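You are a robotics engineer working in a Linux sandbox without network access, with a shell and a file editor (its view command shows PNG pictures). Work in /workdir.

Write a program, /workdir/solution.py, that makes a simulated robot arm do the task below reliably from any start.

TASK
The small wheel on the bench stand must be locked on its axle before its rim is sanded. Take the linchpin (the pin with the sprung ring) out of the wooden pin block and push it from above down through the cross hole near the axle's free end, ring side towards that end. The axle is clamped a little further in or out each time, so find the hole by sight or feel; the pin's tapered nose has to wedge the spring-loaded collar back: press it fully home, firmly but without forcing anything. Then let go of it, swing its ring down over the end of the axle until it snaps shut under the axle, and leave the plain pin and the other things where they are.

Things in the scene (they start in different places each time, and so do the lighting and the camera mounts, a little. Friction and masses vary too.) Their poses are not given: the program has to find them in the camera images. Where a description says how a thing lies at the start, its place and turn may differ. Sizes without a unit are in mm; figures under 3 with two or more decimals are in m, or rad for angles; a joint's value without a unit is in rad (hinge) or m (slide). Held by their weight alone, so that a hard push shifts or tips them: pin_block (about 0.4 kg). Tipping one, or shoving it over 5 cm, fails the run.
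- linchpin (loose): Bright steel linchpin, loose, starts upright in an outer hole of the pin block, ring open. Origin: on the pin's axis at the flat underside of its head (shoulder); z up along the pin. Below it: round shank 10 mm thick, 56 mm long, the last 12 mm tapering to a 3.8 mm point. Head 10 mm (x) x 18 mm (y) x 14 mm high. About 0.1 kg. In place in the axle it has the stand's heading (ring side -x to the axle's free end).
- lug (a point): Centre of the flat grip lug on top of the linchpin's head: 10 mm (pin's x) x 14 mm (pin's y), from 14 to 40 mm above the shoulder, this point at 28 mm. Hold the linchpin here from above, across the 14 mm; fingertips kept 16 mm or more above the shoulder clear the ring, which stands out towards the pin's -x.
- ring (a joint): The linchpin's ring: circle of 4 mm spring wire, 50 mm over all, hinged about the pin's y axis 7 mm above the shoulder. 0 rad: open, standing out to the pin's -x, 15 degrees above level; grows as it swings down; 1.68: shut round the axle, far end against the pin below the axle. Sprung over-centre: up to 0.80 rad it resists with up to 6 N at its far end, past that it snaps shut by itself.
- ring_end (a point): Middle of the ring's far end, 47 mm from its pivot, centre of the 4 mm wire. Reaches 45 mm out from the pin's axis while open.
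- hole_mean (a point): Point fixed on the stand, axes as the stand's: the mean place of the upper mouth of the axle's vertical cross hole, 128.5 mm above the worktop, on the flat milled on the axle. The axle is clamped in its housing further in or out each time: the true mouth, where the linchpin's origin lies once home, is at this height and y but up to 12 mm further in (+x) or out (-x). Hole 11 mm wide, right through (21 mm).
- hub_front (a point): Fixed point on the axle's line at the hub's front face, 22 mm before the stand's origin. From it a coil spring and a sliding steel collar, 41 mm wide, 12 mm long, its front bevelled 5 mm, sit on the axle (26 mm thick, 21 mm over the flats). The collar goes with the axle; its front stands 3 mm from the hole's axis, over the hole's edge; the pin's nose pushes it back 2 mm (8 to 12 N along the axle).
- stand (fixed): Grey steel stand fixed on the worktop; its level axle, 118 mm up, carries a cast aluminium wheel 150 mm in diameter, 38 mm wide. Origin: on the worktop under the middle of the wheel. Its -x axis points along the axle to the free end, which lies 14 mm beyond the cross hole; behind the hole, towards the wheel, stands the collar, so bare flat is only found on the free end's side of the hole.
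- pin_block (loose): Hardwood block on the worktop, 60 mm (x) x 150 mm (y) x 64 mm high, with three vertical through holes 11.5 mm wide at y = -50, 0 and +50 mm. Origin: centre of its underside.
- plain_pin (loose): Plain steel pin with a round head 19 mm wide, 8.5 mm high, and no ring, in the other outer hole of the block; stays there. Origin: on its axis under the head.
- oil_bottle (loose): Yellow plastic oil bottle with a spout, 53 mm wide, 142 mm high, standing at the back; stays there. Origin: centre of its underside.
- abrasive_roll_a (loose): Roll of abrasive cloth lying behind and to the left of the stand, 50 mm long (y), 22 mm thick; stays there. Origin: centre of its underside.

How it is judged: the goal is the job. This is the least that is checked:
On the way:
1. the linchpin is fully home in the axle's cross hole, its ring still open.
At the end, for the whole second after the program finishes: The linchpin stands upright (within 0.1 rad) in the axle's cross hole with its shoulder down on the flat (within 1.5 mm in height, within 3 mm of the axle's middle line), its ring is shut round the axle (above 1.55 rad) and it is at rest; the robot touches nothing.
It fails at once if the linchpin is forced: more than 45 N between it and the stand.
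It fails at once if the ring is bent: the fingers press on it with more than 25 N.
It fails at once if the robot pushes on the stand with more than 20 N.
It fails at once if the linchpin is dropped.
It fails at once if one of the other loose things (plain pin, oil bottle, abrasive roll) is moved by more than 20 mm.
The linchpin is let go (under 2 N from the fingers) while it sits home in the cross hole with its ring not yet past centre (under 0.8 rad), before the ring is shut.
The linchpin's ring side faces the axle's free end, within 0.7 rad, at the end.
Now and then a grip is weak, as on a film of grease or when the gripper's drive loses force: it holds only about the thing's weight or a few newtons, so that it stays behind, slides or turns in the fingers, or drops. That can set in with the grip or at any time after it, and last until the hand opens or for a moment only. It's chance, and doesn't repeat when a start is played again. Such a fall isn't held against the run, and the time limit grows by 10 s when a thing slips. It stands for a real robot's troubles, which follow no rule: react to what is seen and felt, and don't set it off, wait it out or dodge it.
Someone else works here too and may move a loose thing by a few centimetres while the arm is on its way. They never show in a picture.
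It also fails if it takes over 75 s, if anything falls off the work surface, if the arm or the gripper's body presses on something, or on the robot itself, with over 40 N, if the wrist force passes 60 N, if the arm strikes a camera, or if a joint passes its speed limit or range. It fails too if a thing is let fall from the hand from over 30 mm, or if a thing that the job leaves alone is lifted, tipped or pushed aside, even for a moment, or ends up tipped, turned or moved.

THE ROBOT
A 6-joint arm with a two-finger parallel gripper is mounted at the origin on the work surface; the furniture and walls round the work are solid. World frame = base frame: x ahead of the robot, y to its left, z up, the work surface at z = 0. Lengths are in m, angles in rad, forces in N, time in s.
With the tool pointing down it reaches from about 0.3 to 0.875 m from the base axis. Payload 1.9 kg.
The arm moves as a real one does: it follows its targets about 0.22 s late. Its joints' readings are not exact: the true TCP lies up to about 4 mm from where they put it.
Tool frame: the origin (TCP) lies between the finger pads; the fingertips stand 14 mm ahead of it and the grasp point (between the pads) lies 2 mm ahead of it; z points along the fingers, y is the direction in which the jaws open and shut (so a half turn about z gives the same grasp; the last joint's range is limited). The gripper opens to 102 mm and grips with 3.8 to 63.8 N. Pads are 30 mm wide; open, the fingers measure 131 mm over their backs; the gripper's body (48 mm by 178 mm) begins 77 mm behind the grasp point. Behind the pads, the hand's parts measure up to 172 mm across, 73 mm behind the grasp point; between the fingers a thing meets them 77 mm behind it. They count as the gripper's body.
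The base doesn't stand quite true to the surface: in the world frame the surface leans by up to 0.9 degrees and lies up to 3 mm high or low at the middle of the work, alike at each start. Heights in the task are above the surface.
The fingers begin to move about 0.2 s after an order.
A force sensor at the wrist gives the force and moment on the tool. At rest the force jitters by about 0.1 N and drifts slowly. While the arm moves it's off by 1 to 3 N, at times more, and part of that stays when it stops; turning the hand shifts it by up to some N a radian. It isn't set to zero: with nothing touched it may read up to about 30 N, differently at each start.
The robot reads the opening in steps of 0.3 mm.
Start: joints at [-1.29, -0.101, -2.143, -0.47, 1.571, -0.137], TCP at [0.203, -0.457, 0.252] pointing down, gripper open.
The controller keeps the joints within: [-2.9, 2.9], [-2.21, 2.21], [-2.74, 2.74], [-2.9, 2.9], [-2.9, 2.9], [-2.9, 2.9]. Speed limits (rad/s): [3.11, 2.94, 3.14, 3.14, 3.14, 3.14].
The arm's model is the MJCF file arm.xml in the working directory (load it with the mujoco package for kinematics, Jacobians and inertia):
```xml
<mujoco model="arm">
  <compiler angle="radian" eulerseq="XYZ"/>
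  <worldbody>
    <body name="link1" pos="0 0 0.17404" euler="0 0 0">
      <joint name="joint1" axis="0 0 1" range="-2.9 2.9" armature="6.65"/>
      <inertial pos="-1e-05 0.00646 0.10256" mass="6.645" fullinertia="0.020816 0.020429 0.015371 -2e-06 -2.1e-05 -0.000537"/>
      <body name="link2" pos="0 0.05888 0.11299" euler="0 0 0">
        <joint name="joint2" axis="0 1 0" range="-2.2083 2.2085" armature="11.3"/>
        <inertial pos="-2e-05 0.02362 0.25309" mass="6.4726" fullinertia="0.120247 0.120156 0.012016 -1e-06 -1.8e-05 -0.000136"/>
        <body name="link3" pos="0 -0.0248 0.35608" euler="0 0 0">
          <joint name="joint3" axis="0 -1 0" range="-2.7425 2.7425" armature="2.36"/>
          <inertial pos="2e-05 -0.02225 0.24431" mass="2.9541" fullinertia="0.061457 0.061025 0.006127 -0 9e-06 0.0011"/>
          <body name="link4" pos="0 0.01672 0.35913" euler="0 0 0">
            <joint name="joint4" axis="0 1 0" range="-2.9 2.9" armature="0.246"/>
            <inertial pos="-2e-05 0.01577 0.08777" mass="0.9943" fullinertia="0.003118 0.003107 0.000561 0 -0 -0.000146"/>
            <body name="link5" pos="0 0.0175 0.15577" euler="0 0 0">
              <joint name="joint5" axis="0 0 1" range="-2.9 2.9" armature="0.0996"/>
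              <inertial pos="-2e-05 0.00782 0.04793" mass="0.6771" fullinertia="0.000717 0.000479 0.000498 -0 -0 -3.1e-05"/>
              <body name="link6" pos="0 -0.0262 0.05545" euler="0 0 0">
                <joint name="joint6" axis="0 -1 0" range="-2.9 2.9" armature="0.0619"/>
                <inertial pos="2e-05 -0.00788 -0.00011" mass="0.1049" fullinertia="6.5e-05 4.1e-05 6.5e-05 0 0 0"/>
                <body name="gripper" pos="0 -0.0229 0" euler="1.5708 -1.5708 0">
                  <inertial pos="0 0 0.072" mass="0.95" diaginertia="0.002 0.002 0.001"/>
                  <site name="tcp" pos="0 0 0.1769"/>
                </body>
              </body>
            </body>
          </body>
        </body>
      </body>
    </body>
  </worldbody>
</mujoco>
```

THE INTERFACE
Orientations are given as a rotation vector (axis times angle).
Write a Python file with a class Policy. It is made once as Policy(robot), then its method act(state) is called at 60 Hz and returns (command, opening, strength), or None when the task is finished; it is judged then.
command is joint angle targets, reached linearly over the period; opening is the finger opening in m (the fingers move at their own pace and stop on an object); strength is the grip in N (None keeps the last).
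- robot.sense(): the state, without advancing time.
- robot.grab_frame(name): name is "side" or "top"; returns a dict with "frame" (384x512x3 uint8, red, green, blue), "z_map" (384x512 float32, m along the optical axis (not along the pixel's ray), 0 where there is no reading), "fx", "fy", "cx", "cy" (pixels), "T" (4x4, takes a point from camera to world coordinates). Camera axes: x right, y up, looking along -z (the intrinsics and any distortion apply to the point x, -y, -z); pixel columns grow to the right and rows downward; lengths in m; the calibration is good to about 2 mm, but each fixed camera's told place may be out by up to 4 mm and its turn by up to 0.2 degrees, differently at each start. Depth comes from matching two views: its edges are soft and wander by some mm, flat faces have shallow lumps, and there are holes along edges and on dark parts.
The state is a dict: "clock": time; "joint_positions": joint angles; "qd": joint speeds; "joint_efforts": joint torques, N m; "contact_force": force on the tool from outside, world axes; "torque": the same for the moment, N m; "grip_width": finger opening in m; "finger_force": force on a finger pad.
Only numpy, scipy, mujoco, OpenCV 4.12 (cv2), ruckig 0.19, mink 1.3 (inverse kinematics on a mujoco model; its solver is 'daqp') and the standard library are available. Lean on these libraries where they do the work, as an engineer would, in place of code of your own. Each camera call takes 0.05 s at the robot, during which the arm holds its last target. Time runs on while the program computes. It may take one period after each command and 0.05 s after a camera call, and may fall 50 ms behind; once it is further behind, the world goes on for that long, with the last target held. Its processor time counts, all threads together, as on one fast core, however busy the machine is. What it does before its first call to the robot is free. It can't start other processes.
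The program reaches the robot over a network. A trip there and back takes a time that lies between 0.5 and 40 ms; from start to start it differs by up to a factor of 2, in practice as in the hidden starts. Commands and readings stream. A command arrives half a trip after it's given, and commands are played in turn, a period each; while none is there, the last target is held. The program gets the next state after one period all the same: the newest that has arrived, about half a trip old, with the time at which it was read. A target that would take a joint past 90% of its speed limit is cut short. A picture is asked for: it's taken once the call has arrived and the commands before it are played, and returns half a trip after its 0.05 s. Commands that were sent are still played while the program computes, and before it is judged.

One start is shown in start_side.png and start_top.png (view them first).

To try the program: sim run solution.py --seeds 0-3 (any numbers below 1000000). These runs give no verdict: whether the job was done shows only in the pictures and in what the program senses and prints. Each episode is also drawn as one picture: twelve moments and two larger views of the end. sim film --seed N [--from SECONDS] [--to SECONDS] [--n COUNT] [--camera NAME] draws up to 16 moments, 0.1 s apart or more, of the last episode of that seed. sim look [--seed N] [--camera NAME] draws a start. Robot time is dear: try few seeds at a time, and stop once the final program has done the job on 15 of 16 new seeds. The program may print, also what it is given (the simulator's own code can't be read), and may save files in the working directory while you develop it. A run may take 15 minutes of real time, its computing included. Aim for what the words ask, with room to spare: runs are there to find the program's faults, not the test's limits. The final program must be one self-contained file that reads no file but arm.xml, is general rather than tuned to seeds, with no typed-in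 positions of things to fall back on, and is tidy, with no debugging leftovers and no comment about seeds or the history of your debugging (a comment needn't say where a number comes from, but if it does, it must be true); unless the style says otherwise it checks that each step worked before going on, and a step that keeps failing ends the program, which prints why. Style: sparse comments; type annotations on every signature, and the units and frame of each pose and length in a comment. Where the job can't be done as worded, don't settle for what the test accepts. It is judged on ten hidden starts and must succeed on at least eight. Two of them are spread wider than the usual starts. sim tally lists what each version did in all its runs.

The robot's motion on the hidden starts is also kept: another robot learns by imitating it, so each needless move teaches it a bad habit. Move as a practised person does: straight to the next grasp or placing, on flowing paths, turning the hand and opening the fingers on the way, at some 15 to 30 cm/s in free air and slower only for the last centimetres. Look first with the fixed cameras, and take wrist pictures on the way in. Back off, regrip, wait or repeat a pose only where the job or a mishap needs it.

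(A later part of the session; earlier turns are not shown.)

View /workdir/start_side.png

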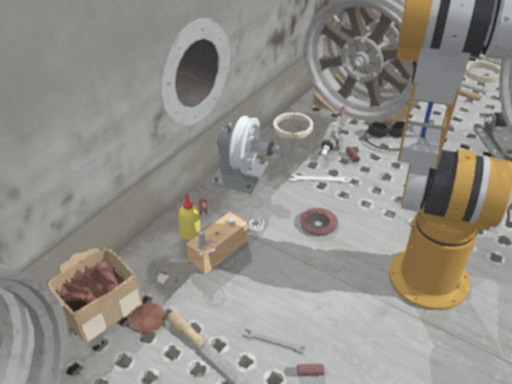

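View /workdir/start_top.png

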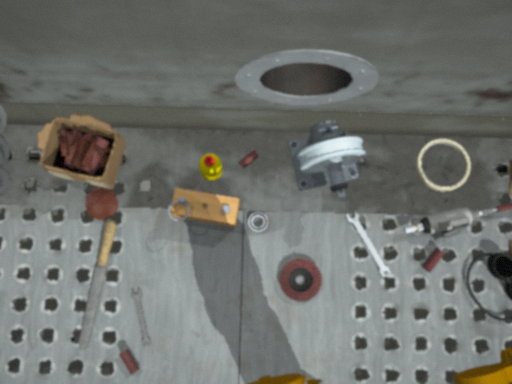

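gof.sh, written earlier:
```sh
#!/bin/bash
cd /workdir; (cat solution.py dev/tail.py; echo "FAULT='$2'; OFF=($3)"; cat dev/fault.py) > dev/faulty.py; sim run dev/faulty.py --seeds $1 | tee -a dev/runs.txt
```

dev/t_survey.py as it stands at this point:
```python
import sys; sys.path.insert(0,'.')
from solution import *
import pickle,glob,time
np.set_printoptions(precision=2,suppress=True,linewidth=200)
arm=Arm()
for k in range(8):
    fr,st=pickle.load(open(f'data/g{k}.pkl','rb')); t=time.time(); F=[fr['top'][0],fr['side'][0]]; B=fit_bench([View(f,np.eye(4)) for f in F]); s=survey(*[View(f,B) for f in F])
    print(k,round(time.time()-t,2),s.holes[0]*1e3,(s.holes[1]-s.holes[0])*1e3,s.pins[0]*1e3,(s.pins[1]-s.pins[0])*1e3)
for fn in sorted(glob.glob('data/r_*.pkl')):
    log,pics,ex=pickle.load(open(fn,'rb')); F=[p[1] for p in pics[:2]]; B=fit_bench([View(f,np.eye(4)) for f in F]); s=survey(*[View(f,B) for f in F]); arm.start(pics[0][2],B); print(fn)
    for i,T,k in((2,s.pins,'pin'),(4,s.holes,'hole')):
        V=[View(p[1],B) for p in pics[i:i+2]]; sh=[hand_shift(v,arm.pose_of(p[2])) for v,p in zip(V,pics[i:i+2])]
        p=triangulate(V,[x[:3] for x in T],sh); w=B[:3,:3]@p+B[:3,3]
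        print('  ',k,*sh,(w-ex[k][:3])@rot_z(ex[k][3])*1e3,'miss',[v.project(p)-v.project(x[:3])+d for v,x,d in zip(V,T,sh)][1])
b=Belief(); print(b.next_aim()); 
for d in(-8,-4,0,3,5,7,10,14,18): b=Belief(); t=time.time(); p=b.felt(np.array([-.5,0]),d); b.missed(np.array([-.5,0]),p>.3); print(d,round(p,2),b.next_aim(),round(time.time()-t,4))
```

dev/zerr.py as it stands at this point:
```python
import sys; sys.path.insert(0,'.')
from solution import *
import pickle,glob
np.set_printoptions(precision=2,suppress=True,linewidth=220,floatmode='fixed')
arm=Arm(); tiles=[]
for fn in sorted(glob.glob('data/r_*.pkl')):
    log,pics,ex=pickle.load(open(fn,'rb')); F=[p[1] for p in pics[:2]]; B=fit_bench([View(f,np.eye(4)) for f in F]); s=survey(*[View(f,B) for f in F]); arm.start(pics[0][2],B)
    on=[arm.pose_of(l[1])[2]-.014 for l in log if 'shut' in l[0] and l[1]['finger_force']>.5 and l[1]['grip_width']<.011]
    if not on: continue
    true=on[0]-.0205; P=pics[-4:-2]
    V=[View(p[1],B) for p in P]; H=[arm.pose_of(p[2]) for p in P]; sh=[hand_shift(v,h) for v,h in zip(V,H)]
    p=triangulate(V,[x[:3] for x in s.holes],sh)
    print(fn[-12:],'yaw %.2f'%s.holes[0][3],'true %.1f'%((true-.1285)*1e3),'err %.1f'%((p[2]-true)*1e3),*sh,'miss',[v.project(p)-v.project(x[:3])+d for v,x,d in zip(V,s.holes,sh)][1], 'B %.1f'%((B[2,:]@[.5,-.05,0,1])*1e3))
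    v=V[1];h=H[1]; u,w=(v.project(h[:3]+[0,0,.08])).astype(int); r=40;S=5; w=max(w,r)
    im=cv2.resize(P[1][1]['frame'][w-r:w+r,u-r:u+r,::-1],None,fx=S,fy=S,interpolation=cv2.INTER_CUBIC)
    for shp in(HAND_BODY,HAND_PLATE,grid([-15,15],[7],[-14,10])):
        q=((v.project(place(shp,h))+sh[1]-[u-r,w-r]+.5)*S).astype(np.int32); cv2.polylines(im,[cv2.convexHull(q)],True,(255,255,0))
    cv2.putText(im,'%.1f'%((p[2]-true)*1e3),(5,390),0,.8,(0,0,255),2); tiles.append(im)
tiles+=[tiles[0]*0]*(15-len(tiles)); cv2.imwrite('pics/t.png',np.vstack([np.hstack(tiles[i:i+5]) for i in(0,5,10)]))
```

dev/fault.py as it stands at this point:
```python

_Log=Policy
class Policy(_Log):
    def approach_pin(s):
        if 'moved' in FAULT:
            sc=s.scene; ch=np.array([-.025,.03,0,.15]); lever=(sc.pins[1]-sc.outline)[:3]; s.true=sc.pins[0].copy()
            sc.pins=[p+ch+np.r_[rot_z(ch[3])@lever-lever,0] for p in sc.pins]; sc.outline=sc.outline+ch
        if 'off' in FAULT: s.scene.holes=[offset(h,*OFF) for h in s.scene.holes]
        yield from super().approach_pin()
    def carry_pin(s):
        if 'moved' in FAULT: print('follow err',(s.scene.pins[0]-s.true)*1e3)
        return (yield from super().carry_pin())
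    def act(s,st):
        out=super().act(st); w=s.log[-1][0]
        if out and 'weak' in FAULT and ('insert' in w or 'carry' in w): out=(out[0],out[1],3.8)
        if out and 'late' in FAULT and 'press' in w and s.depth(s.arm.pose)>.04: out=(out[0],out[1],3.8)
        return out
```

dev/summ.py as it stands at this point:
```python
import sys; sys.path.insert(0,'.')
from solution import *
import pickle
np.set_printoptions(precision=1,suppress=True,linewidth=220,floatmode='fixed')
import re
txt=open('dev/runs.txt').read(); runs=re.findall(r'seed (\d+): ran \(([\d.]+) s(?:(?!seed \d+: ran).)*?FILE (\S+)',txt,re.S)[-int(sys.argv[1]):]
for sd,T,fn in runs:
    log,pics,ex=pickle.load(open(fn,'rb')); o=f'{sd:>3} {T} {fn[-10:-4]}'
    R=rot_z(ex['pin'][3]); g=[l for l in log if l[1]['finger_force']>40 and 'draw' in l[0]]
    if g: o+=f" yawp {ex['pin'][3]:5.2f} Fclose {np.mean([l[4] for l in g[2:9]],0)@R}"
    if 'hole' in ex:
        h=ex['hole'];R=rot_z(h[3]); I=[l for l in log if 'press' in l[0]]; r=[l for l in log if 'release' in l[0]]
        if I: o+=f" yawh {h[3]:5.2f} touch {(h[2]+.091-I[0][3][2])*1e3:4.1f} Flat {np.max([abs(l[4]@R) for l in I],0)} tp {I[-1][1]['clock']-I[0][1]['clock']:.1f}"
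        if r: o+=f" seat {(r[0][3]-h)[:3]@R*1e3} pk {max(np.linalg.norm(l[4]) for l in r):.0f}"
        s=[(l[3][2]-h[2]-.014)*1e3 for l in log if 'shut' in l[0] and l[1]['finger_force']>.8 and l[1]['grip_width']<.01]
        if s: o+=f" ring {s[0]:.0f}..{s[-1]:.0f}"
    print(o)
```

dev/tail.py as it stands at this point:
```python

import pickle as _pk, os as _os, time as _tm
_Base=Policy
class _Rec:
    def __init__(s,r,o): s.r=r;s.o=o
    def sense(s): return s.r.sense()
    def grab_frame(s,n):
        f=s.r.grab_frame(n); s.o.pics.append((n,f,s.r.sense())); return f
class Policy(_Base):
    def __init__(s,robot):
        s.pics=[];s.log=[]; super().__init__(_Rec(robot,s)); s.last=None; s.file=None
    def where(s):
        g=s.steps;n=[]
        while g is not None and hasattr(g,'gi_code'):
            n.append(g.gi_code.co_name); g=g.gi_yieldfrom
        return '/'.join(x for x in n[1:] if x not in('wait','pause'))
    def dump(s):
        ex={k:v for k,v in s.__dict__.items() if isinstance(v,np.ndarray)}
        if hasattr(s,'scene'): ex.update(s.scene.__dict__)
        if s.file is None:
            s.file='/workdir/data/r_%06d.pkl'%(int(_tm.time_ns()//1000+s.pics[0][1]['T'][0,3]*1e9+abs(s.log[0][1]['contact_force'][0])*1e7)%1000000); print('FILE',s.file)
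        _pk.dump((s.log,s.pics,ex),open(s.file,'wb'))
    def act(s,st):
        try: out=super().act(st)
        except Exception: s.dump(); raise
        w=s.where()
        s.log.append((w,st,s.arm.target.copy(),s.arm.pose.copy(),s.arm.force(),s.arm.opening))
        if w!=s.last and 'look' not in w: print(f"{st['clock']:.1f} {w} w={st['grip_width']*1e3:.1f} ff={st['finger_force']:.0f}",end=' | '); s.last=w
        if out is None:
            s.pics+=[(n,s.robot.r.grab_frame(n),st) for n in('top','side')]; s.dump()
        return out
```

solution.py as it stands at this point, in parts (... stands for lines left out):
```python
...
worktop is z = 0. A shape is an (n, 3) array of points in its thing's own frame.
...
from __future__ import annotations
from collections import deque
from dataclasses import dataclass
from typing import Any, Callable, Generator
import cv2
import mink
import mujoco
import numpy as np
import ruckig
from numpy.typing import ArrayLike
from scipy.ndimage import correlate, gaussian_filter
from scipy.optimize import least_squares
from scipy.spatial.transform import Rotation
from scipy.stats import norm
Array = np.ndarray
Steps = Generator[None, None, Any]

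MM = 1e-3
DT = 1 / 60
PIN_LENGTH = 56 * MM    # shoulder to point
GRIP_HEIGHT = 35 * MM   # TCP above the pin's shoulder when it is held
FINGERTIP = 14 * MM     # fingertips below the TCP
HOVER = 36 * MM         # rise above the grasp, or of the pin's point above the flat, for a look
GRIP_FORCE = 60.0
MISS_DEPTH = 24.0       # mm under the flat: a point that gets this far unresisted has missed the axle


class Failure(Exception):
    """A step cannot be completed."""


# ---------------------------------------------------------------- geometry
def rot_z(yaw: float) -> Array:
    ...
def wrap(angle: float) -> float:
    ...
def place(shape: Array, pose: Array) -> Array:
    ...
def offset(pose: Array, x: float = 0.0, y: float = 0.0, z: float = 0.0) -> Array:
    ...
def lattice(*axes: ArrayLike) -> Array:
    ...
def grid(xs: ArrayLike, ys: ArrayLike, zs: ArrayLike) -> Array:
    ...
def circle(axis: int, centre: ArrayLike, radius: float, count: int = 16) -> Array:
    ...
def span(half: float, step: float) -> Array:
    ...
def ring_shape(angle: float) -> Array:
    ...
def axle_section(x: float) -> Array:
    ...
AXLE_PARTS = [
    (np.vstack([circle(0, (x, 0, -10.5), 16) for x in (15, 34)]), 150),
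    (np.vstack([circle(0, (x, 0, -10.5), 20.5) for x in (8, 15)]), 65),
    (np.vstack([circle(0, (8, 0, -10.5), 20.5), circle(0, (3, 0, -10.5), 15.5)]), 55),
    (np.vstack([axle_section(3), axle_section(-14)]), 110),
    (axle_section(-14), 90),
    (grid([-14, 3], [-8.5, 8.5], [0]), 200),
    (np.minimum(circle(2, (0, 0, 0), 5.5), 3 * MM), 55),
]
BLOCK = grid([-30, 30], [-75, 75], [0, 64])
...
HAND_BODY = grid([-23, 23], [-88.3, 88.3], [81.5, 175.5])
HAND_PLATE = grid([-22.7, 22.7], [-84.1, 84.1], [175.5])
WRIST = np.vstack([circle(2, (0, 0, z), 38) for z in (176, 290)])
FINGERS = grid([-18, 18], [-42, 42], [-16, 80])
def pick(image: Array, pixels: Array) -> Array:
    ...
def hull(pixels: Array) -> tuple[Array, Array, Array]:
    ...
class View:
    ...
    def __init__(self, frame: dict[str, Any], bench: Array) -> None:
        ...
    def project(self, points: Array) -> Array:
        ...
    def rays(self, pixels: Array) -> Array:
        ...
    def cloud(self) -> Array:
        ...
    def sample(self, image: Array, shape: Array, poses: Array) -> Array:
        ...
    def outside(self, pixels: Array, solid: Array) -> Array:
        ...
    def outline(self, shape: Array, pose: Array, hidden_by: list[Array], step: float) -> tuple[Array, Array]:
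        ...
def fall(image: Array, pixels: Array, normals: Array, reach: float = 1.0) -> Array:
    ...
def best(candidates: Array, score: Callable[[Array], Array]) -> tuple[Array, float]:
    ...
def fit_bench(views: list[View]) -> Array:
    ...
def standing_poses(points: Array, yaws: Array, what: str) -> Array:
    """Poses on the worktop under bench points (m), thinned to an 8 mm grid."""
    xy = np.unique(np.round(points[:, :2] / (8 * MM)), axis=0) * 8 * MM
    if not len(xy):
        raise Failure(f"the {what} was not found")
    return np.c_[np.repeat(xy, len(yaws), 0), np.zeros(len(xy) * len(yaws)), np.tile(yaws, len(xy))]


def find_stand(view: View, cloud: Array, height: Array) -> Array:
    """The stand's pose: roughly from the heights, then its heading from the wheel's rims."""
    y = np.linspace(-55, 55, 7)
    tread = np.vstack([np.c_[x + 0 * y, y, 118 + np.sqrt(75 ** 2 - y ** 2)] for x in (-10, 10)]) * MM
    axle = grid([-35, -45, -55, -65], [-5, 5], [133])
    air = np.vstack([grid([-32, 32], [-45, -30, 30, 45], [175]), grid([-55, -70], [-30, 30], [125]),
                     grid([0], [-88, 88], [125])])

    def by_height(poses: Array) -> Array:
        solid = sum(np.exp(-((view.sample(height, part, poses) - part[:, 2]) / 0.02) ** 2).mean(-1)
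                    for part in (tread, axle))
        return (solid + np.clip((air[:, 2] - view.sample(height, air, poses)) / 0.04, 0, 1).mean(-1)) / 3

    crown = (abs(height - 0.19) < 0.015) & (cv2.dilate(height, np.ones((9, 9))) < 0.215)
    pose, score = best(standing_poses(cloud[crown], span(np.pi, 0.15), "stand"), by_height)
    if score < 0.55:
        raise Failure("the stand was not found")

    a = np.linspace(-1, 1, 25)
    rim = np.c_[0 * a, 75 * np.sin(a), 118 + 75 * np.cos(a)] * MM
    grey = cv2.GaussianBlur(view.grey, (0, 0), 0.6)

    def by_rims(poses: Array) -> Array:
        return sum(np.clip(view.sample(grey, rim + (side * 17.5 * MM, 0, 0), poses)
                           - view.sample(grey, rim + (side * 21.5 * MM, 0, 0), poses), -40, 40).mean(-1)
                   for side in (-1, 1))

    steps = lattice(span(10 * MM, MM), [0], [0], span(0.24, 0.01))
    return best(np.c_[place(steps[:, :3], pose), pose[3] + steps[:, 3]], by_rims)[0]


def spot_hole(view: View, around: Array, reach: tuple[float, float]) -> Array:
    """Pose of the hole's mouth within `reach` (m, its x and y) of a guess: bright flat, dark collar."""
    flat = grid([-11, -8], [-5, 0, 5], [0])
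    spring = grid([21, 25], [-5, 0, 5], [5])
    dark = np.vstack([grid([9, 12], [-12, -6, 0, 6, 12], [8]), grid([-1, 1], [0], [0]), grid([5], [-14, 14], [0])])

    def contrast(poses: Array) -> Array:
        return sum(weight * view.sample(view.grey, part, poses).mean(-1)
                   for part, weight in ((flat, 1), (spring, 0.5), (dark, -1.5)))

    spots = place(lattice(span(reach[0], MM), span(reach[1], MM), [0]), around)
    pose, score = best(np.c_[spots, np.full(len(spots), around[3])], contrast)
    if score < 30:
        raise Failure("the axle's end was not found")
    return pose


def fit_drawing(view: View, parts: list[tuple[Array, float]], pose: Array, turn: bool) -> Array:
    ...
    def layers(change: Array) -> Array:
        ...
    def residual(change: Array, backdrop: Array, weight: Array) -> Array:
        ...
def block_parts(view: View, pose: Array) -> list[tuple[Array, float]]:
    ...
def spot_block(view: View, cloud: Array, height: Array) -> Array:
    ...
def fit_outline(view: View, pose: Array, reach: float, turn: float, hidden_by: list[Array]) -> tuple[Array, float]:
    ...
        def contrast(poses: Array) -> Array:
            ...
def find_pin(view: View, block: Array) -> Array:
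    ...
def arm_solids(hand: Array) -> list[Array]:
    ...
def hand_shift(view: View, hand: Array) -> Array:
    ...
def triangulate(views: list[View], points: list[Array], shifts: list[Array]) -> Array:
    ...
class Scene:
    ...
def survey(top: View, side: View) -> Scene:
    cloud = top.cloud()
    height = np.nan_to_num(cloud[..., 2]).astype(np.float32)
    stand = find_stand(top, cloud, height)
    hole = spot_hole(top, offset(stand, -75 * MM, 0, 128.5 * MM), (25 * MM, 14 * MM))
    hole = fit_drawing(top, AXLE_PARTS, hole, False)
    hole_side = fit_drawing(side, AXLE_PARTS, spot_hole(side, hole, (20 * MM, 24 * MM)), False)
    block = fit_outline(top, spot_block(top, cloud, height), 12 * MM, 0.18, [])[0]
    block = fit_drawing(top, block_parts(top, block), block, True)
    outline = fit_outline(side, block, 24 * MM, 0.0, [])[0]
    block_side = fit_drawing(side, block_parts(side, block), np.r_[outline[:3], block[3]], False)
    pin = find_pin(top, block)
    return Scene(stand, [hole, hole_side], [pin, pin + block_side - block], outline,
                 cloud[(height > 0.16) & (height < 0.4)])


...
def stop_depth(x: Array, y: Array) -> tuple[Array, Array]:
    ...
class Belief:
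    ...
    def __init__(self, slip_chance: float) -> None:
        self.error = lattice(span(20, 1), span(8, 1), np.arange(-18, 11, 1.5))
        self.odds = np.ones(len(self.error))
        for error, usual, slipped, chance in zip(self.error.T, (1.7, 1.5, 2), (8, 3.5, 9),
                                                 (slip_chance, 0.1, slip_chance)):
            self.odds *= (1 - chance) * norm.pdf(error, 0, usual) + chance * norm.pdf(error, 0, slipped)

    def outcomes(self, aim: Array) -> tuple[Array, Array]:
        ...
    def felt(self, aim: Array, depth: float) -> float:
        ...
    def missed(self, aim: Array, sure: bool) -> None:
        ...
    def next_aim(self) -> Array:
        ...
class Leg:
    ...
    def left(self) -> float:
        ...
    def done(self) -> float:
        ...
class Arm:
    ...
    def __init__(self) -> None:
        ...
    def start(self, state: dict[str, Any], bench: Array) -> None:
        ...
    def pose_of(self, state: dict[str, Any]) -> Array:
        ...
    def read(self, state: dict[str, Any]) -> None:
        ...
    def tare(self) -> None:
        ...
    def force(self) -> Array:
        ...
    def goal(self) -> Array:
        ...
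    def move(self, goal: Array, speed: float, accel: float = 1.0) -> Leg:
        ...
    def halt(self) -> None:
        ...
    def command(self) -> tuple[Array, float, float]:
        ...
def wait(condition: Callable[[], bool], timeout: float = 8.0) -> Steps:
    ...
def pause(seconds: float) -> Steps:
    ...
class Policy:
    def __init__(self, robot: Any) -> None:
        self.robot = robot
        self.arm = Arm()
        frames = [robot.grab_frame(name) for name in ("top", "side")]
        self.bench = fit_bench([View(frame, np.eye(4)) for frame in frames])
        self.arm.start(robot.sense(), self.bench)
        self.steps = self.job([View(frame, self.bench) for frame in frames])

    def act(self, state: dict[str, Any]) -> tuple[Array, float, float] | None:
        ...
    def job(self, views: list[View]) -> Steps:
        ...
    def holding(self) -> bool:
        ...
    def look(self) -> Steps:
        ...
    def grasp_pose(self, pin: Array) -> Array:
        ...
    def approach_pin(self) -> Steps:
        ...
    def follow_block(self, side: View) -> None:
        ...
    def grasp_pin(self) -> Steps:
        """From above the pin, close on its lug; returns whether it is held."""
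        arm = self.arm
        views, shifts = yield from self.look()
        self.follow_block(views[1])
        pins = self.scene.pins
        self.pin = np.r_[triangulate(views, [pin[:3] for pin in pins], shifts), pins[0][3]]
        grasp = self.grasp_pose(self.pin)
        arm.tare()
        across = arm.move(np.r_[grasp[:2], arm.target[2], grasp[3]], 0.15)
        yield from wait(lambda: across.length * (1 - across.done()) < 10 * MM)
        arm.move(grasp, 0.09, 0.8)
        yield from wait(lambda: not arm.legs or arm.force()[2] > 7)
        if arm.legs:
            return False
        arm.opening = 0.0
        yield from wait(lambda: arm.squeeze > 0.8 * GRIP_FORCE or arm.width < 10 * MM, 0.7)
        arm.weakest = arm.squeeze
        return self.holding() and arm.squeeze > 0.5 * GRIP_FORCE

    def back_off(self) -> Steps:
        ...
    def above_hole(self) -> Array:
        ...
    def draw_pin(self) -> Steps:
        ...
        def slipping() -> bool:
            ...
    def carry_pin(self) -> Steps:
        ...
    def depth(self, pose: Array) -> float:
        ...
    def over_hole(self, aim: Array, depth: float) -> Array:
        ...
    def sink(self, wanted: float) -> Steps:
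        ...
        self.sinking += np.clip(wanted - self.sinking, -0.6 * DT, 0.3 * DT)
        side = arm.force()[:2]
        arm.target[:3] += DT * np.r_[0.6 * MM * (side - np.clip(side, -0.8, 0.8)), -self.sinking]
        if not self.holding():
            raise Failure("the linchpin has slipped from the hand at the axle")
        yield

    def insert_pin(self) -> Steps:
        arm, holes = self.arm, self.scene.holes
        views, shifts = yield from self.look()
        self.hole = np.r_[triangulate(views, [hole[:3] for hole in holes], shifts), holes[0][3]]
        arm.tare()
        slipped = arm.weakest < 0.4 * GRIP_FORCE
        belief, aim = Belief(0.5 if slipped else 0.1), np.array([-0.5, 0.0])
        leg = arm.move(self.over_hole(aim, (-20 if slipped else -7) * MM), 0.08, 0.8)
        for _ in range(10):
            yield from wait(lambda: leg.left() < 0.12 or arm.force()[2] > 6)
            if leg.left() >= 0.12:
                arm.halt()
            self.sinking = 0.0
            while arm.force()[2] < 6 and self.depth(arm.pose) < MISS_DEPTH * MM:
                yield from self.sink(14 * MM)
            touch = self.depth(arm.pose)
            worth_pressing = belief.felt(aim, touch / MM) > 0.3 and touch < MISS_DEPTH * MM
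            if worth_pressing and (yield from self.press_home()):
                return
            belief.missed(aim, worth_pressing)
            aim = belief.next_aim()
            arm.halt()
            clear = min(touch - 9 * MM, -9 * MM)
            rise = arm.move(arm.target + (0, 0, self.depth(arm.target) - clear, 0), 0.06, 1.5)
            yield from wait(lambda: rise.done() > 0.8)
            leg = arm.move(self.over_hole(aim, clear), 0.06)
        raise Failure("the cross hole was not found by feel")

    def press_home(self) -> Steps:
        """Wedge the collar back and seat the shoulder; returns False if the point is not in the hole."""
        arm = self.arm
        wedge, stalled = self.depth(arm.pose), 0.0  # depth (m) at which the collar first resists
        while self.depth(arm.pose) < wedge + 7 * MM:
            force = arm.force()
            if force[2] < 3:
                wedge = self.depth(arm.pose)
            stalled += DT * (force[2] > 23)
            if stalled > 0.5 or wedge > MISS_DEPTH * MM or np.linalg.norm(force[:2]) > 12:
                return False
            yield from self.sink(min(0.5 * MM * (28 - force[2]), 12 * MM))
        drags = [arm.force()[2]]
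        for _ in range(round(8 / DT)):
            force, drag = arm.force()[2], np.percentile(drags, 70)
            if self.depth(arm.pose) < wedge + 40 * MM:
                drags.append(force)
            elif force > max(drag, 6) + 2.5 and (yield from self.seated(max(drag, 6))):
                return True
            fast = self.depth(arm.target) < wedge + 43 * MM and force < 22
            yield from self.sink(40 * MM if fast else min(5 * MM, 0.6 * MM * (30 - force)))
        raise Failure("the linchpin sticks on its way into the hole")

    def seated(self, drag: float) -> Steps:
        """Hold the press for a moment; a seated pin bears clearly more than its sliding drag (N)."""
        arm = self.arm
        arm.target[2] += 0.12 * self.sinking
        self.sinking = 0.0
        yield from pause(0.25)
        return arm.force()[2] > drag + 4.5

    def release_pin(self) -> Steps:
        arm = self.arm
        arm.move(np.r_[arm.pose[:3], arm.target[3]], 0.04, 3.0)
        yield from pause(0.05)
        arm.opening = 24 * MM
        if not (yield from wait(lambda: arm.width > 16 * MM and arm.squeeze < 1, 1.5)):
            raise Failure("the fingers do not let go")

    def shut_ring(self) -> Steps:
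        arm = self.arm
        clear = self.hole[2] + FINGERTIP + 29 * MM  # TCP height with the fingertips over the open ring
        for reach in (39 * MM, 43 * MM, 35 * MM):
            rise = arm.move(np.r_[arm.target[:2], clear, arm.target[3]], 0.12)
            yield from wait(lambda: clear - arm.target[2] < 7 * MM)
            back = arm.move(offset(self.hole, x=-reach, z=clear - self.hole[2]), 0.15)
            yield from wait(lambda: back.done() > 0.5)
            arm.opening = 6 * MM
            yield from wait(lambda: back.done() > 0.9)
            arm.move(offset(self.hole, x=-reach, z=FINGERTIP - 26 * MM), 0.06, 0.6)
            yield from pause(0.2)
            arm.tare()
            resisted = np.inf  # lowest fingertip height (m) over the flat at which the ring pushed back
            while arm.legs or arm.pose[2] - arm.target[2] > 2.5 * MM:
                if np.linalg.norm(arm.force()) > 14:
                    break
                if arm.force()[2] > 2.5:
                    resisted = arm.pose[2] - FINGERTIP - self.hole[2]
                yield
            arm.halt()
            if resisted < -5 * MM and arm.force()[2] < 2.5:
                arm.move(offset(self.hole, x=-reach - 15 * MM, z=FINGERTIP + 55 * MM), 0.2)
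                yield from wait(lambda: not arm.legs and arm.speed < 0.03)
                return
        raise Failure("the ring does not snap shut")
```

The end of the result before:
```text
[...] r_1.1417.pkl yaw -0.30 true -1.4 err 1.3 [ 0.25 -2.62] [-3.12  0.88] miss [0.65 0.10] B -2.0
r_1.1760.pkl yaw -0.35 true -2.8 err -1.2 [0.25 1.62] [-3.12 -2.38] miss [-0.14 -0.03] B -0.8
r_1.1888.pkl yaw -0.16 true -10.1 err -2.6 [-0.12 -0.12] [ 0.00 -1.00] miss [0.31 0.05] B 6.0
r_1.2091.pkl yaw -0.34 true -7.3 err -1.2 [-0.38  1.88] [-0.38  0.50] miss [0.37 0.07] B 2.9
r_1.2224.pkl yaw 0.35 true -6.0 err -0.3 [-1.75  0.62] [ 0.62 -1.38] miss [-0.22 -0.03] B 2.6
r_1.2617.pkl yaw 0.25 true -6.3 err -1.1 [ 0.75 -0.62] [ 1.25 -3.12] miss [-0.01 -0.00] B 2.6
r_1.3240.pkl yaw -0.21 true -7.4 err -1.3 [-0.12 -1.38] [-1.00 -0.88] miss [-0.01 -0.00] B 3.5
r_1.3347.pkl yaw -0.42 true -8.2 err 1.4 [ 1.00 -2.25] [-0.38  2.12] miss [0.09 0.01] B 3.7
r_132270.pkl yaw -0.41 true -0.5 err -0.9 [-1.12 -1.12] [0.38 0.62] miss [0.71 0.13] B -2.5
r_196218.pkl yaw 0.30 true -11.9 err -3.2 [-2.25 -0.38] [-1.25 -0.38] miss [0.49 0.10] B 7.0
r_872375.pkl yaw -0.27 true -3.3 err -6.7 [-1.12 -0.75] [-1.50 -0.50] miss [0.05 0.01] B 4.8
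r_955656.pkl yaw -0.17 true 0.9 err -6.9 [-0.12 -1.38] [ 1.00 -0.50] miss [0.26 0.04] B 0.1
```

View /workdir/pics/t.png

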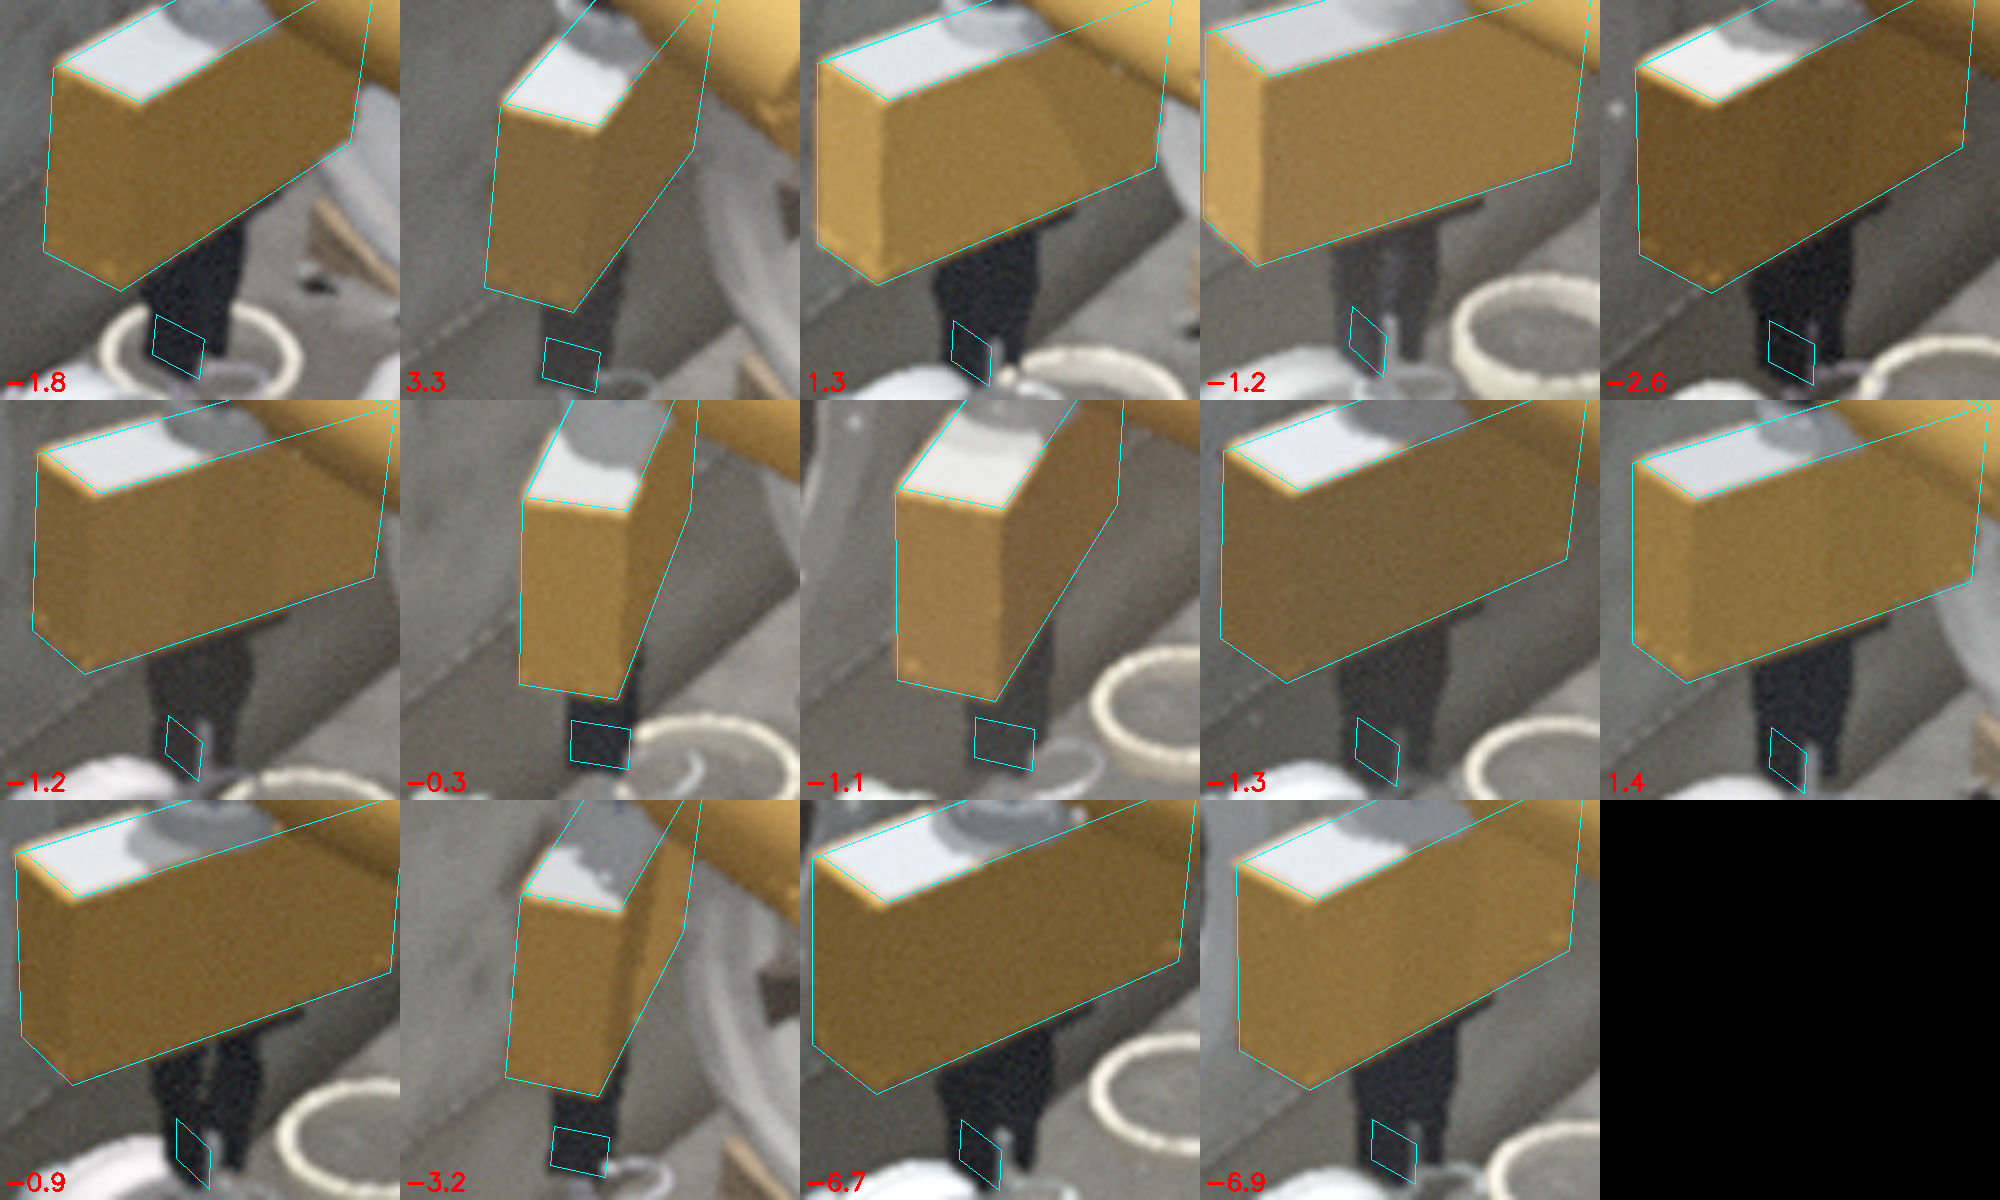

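```bash
cd /workdir; cat > dev/yaw.py <<'E'
import sys; sys.path.insert(0,'.')
from solution import *
import pickle,glob
np.set_printoptions(precision=3,suppress=True,linewidth=220,floatmode='fixed')
def heading(view,hole,A=1.3,R=75,x0=19):
    a=np.linspace(-A,A,41); grey=cv2.GaussianBlur(view.grey,(0,0),.5)
    rim=np.c_[0*a,R*np.sin(a),-10.5+R*np.cos(a)]*MM
    c=lattice(span(.15,.005),np.arange(55,96,.5)*MM)
    poses=np.c_[hole[0]+c[:,1]*np.cos(hole[3]+c[:,0]),hole[1]+c[:,1]*np.sin(hole[3]+c[:,0]),np.full(len(c),hole[2]),hole[3]+c[:,0]]
    s=0
    for side in(-1,1):
        s=s+np.clip(view.sample(grey,rim+(side*(x0-2)*MM,0,0),poses)-view.sample(grey,rim+(side*(x0+2)*MM,0,0),poses),-25,25).mean(-1)
    i=np.argmax(s); return poses[i,3],c[i,1],s[i]
tiles=[];R=[]
for fn in sorted(glob.glob('data/r_*.pkl')):
    log,pics,ex=pickle.load(open(fn,'rb')); F=[p[1] for p in pics[:2]]; B=fit_bench([View(f,np.eye(4)) for f in F]); V=[View(f,B) for f in F]; s=survey(*V)
    y,d,sc=heading(V[0],s.holes[0]); y2=heading(V[0],s.holes[0],1.0,74,18.5)[0]
    st=offset(np.r_[s.holes[0][:3],y],d,0,-.1285)
    g=lattice(np.arange(90,-70,-.5),np.arange(90,-90,-.5),[12])*MM
    im=V[0].sample(V[0].grey,g.reshape(-1,3)[:0+len(g)][None].reshape(-1,3)[:30000],st) if 0 else pick(V[0].grey,V[0].project(place(g,st)).reshape(320,360,2))
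    tiles.append(im.astype('u1'))
    # bolts
    dark=cv2.morphologyEx(V[0].grey,cv2.MORPH_BLACKHAT,np.ones((9,9)));dark=cv2.GaussianBlur(dark,(0,0),1.2)
    c=st+lattice(span(.004,.0005),span(.004,.0005),[0],span(.1,.005))
    b,_=best(c,lambda p:V[0].sample(dark,grid([-32,58],[-56,56],[14]),p).mean(-1))
    print(fn[-12:],np.array([s.stand[3],y,y2,b[3],d,sc])); R.append([s.stand[3]-b[3],y-b[3],y2-b[3]])
print(np.mean(R,0),np.std(R,0))
tiles+=[tiles[0]*0]*(15-len(tiles)); cv2.imwrite('pics/t.png',np.vstack([np.hstack(tiles[i:i+5]) for i in(0,5,10)]))
E
python dev/yaw.py
```

View /workdir/pics/t.png

```text
r_1.0053.pkl [-0.100 -0.100 -0.130 -0.100  0.075 36.690]
r_1.1260.pkl [ 0.230  0.240  0.190  0.290  0.070 41.609]
r_1.1417.pkl [-0.300 -0.325 -0.290 -0.320  0.067 41.945]
r_1.1516.pkl [ 0.090  0.075  0.060  0.090  0.081 37.729]
r_1.1760.pkl [-0.350 -0.350 -0.340 -0.450  0.067 39.628]
r_1.1888.pkl [-0.160 -0.200 -0.175 -0.165  0.065 43.429]
r_1.2091.pkl [-0.340 -0.340 -0.315 -0.345  0.070 45.407]
r_1.2224.pkl [ 0.350  0.355  0.350  0.385  0.088 43.561]
r_1.2617.pkl [ 0.250  0.240  0.195  0.230  0.075 43.627]
r_1.3240.pkl [-0.210 -0.235 -0.225 -0.225  0.076 41.749]
r_1.3347.pkl [-0.420 -0.385 -0.355 -0.380  0.079 45.061]
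r_132270.pkl [-0.410 -0.365 -0.375 -0.340  0.084 40.140]
r_196218.pkl [ 0.300  0.290  0.275  0.300  0.066 41.248]
r_872375.pkl [-0.270 -0.270 -0.300 -0.235  0.069 40.010]
r_955656.pkl [-0.170 -0.190 -0.185 -0.205  0.067 41.315]
[-0.003 -0.006 -0.010] [0.041 0.033 0.048]
```

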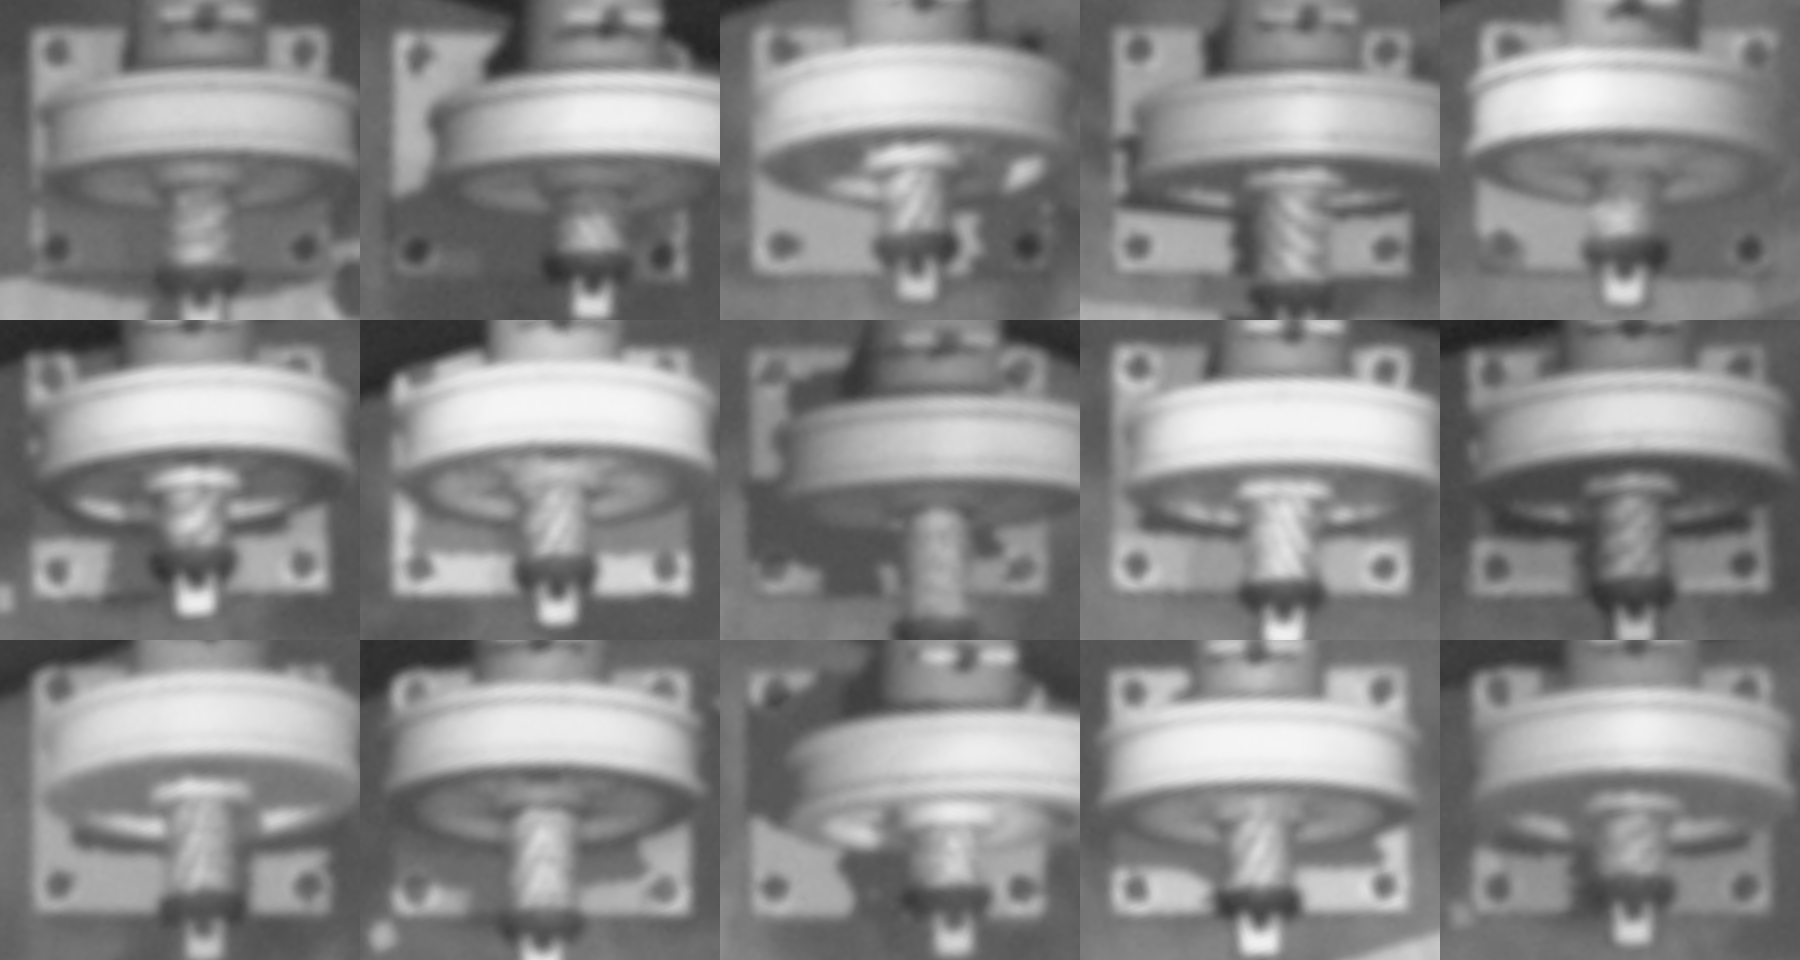

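```bash
cd /workdir; cp solution.py dev/v3.py; python - <<'E'
s=open('solution.py').read()
def sub(a,b):
    global s
    assert s.count(a)==1,(s.count(a),a); s=s.replace(a,b)
def between(a,b,new):
    global s
    i=s.index(a); j=s.index(b,i) if b else len(s); s=s[:i]+new+s[j:]
sub('''def find_stand(view: View, cloud: Array, height: Array) -> Array:
    """The stand's pose: roughly from the heights, then its heading from the wheel's rims."""''','''def spot_stand(view: View, cloud: Array, height: Array) -> Array:
    """Rough pose of the stand, by the heights of its wheel and axle."""''')
between('''
    a = np.linspace(-1, 1, 25)''','def spot_hole','''    return pose


def fit_stand(view: View, hole: Array) -> Array:
    """The stand's pose: the wheel's rims lie square to the line from the hole's pose to their middle."""
    a = np.linspace(-1.3, 1.3, 41)
    rim = np.c_[0 * a, 75 * np.sin(a), 118 + 75 * np.cos(a)] * MM
    grey = cv2.GaussianBlur(view.grey, (0, 0), 0.5)

    def contrast(poses: Array) -> Array:
        return sum(np.clip(view.sample(grey, rim + (side * 17 * MM, 0, 0), poses)
                           - view.sample(grey, rim + (side * 21 * MM, 0, 0), poses), -25, 25).mean(-1)
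                   for side in (-1, 1))

    yaw, distance = lattice(hole[3] + span(0.24, 0.006), np.arange(55, 98, 0.7) * MM).T
    return best(np.c_[hole[0] + distance * np.cos(yaw), hole[1] + distance * np.sin(yaw), 0 * yaw, yaw], contrast)[0]


''')
between('    stand = find_stand(top','    hole_side =','''    hole = spot_hole(top, offset(spot_stand(top, cloud, height), -76 * MM, 0, 128.5 * MM), (27 * MM, 18 * MM))
    stand = fit_stand(top, hole)
    hole = fit_drawing(top, AXLE_PARTS, np.r_[hole[:3], stand[3]], False)
    stand = fit_stand(top, hole)
    hole[3] = stand[3]
''')
sub('(slip_chance, 0.1, slip_chance)','(slip_chance, 0.15, slip_chance)')
sub('Belief(0.5 if slipped else 0.1)','Belief(0.5 if slipped else 0.04)')
between('    def sink(','    def insert_pin','''    def sink(self, wanted: float, pull: float = 0.0) -> Steps:
        """One period of descent, ramping to a speed (m/s). The hand yields to sideways force, except
        for a `pull` (N) that it keeps on the pin towards the axle's free end."""
        arm = self.arm
        self.sinking += np.clip(wanted - self.sinking, -0.6 * DT, 0.3 * DT)
        side = arm.force()[:2] - pull * rot_z(self.hole[3])[:2, 0]
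        arm.target[:3] += DT * np.r_[0.7 * MM * (side - np.clip(side, -0.5, 0.5)), -self.sinking]
        if not self.holding():
            raise Failure("the linchpin has slipped from the hand at the axle")
        yield

''')
sub('while arm.force()[2] < 6 and','while arm.force()[2] < 5.5 and')
sub('''clear = min(touch - 9 * MM, -9 * MM)''','''clear = min(touch - 8 * MM, -13 * MM)''')
sub('rise.done() > 0.8)','rise.done() > 0.9)')
between('    def press_home','    def release_pin','''    def wedge_pin(self) -> Steps:
        """Press the nose past the collar; returns the depth (m) where that began, or None if it is no hole."""
        arm = self.arm
        wedge, stalled = self.depth(arm.pose), 0.0
        while self.depth(arm.pose) < wedge + 5 * MM:
            force = arm.force()
            if force[2] < 3:
                wedge = self.depth(arm.pose)
            stalled += DT * (force[2] > 23)
            if stalled > 0.5 or wedge > MISS_DEPTH * MM or np.linalg.norm(force[:2]) > 12:
                return None
            yield from self.sink(min(0.5 * MM * (28 - force[2]), 12 * MM))
        return wedge

    def press_home(self, wedge: float) -> Steps:
        """Slide the pin down from the depth (m) `wedge` until its shoulder bears on the flat.

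        The head can catch on the collar 5 mm short of home. A light press settles it only if the pin
        has gone all the way without slipping in the fingers; otherwise it takes a firm one."""
        arm = self.arm
        drags, borne = [arm.force()[2]], 0.0
        for _ in range(round(12 / DT)):
            force, inside = arm.force()[2], self.depth(arm.pose) - wedge
            if inside < 38 * MM:
                drags.append(force)
            drag = np.percentile(drags, 70)
            trusted = arm.weakest > 0.8 * GRIP_FORCE and min(drags) > 0.65 * drag and 43.5 * MM < inside < 48 * MM
            enough = min(drag + 6, FIRM_PRESS) if trusted else FIRM_PRESS
            if inside > 41 * MM and force > max(enough - 3, borne + 1):
                arm.target[2] += 0.12 * self.sinking
                self.sinking = 0.0
                yield from pause(0.25)
                borne = arm.force()[2]
                if borne > enough:
                    return
            fast = self.depth(arm.target) < wedge + 43 * MM and force < 22
            yield from self.sink(40 * MM if fast else min(5 * MM, 0.6 * MM * (FIRM_PRESS + 4 - force)), pull=2.5)
        raise Failure("the linchpin sticks on its way into the hole")

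''')
sub('''            if worth_pressing and (yield from self.press_home()):
                return
''','''            wedge = (yield from self.wedge_pin()) if worth_pressing else None
            if wedge is not None:
                yield from self.press_home(wedge)
                return
''')
sub('GRIP_FORCE = 60.0\n','GRIP_FORCE = 60.0\nFIRM_PRESS = 25.0\n')
between('    def shut_ring',None,'''    def shut_ring(self) -> Steps:
        """Push the ring's far end down with the fingertips until it snaps away from them."""
        arm = self.arm
        held = np.r_[arm.pose[:3], self.hole[3]]  # TCP pose on the seated pin's lug
        clear = max(held[2] + 8 * MM, self.hole[2] + FINGERTIP + 29 * MM)  # TCP height over the open ring
        arm.tare()
        for reach in (39 * MM, 43 * MM, 35 * MM):
            above = offset(held, x=-reach, z=clear - held[2])
            arm.move(np.r_[arm.target[:2], clear, arm.target[3]], 0.12)
            yield from wait(lambda: clear - arm.target[2] < 7 * MM)
            back = arm.move(above, 0.15)
            yield from wait(lambda: back.done() > 0.2)
            arm.tare()
            yield from wait(lambda: back.done() > 0.5)
            arm.opening = 6 * MM
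            yield from wait(lambda: back.done() > 0.9)
            arm.move(np.r_[above[:2], self.hole[2] + FINGERTIP - 26 * MM, above[3]], 0.06, 0.6)
            pushed = []  # TCP heights (m) at which the ring pushed back
            while (arm.legs or arm.pose[2] - arm.target[2] > 2.5 * MM) and np.linalg.norm(arm.force()) < 14:
                if arm.force()[2] > 2.5 or arm.squeeze > 1.2:
                    pushed.append(arm.pose[2])
                yield
            arm.halt()
            swung = len(pushed) > 12 and pushed[0] - pushed[-1] > 25 * MM
            if swung and arm.force()[2] < 2.5 and arm.squeeze < 1.2:
                arm.move(offset(above, x=-15 * MM, z=25 * MM), 0.2)
                yield from wait(lambda: not arm.legs and arm.speed < 0.03)
                return
        raise Failure("the ring does not snap shut")
''')
sub('''        arm.tare()
        for reach in''','''        for reach in''')
# a grasp that met the head or the ring is tried again higher up
sub('''        grasp = self.grasp_pose(self.pin)
        arm.tare()''','''        grasp = offset(self.grasp_pose(self.pin), z=self.higher)
        arm.tare()''')
sub('''        if arm.legs:
            return False
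        arm.opening = 0.0
        yield from wait(lambda: arm.squeeze > 0.8 * GRIP_FORCE or arm.width < 10 * MM, 0.7)
''','''        if arm.legs:
            return False
        arm.opening = 0.0
        yield from wait(lambda: arm.squeeze > 0.8 * GRIP_FORCE or arm.width < 10 * MM, 0.7)
        if 16 * MM < arm.width < 20 * MM:
            self.higher += 6 * MM
''')
sub('''        self.arm = Arm()
''','''        self.arm = Arm()
        self.higher = 0.0   # m, added to the grasp's height after the fingers closed on the pin's head
        self.sinking = 0.0  # m/s, speed of the descent at the axle
''')
open('solution.py','w').write(s)
E
sed -i "s/'press' in w and/'press_home' in w and/" dev/fault.py; sed -i "s/if 'press' in l\[0\]\]/if 'press' in l[0] or 'wedge' in l[0]]/" dev/summ.py
sed -i "s/if w!=s.last and 'look' not in w:/w=w.replace('\/sink','').replace('insert_pin\/','')\n        if w!=s.last and 'look' not in w:/" dev/tail.py
OMP_NUM_THREADS=1 python dev/t_survey.py 2>&1| head -8; dev/gof.sh 12 weak 0,0; dev/gof.sh 13 late 0,0; python dev/summ.py 2
```

```text
0 0.35 [482.43 -54.11 128.5  354.  ] [-0.71 -3.66  0.    0.  ] [ 424.09  184.53   64.   -460.  ] [ 0.09 -2.52  0.    0.  ]
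1 0.32 [ 500.32 -120.32  128.5  -384.  ] [-12.74  17.73   0.     0.  ] [ 495.16  285.23   64.   -240.  ] [-12.2   10.23   0.     0.  ]
2 0.29 [ 452.21 -103.76  128.5    78.  ] [-0.2   2.36  0.    0.  ] [458.39 328.92  64.   -80.  ] [-0.26  3.19  0.    0.  ]
3 0.31 [ 497.93  -77.05  128.5  -318.  ] [ 0.53 10.39  0.    0.  ] [ 531.51  288.77   64.   -740.  ] [-1.26  7.24  0.    0.  ]
4 0.34 [ 513.29  -42.72  128.5  -210.  ] [-3.46  8.54  0.    0.  ] [ 427.32  349.01   64.   -700.  ] [-1.93  4.55  0.    0.  ]
5 0.31 [ 432.56  -65.94  128.5  -102.  ] [-3.93  9.31  0.    0.  ] [604.09 200.94  64.   140.  ] [-3.93  8.45  0.    0.  ]
6 0.32 [ 513.05  -83.41  128.5  -342.  ] [ 0.63 10.3   0.    0.  ] [ 482.21  183.98   64.   -620.  ] [-0.28  5.87  0.    0.  ]
7 0.32 [ 498.86  -20.33  128.5  -234.  ] [-3.36  6.93  0.    0.  ] [547.09 267.26  64.   300.  ] [-4.73  6.36  0.    0.  ]
seed 12: ran (19.47 s, 0.43 s of it while the program computed)
  peaks (forces smoothed over 0.04 s; joint_speed as a share of its limit): {'wrist_N': 26.58, 'joint_speed': 0.26}
  printed:
    0.1 approach_pin/approach_pin w=101.9 ff=0 | 4.1 grasp_pin w=39.9 ff=0 | 5.3 draw_pin w=13.6 ff=60 | 6.1 carry_pin/carry_pin w=13.6 ff=60 | 7.4 insert_pin w=14.1 ff=4 | 10.4 wedge_pin w=14.1 ff=4 | 10.9 press_home w=14.1 ff=4 | 14.8 release_pin w=14.1 ff=12 | 15.2 shut_ring w=23.8 ff=1 | 18.1  w=5.9 ff=0 | FILE /workdir/data/r_333347.pkl
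seed 12 drawn, picture: /workdir/pics/film_30_12.png
1 run
seed 13: ran (18.33 s, 0.36 s of it while the program computed)
  peaks (forces smoothed over 0.04 s; joint_speed as a share of its limit): {'wrist_N': 25.83, 'joint_speed': 0.29}
  printed:
    0.1 approach_pin/approach_pin w=101.9 ff=0 | 3.9 grasp_pin w=39.9 ff=0 | 5.1 draw_pin w=13.6 ff=60 | 5.8 carry_pin/carry_pin w=13.6 ff=60 | 7.5 insert_pin w=13.6 ff=60 | 9.8 wedge_pin w=13.6 ff=60 | 10.4 press_home w=13.6 ff=60 | 13.8 release_pin w=14.1 ff=12 | 14.1 shut_ring w=17.9 ff=1 | 16.9  w=5.9 ff=0 | FILE /workdir/data/r_518447.pkl
seed 13 drawn, picture: /workdir/pics/film_31_13.png
1 run
 12 19.47 333347 yawp -0.28 Fclose [-1.1 -1.5  3.1] yawh -0.27 touch 10.0 Flat [ 6.2  3.4 26.3] tp 4.3 seat [-0.0  0.7 27.7] pk 27 ring 22..-12
 13 18.33 518447 yawp -0.16 Fclose [-0.7 -0.8  3.1] yawh -0.20 touch 12.5 Flat [ 6.6  1.5 26.1] tp 4.0 seat [-1.6  0.7 27.8] pk 27 ring 21..-12
```

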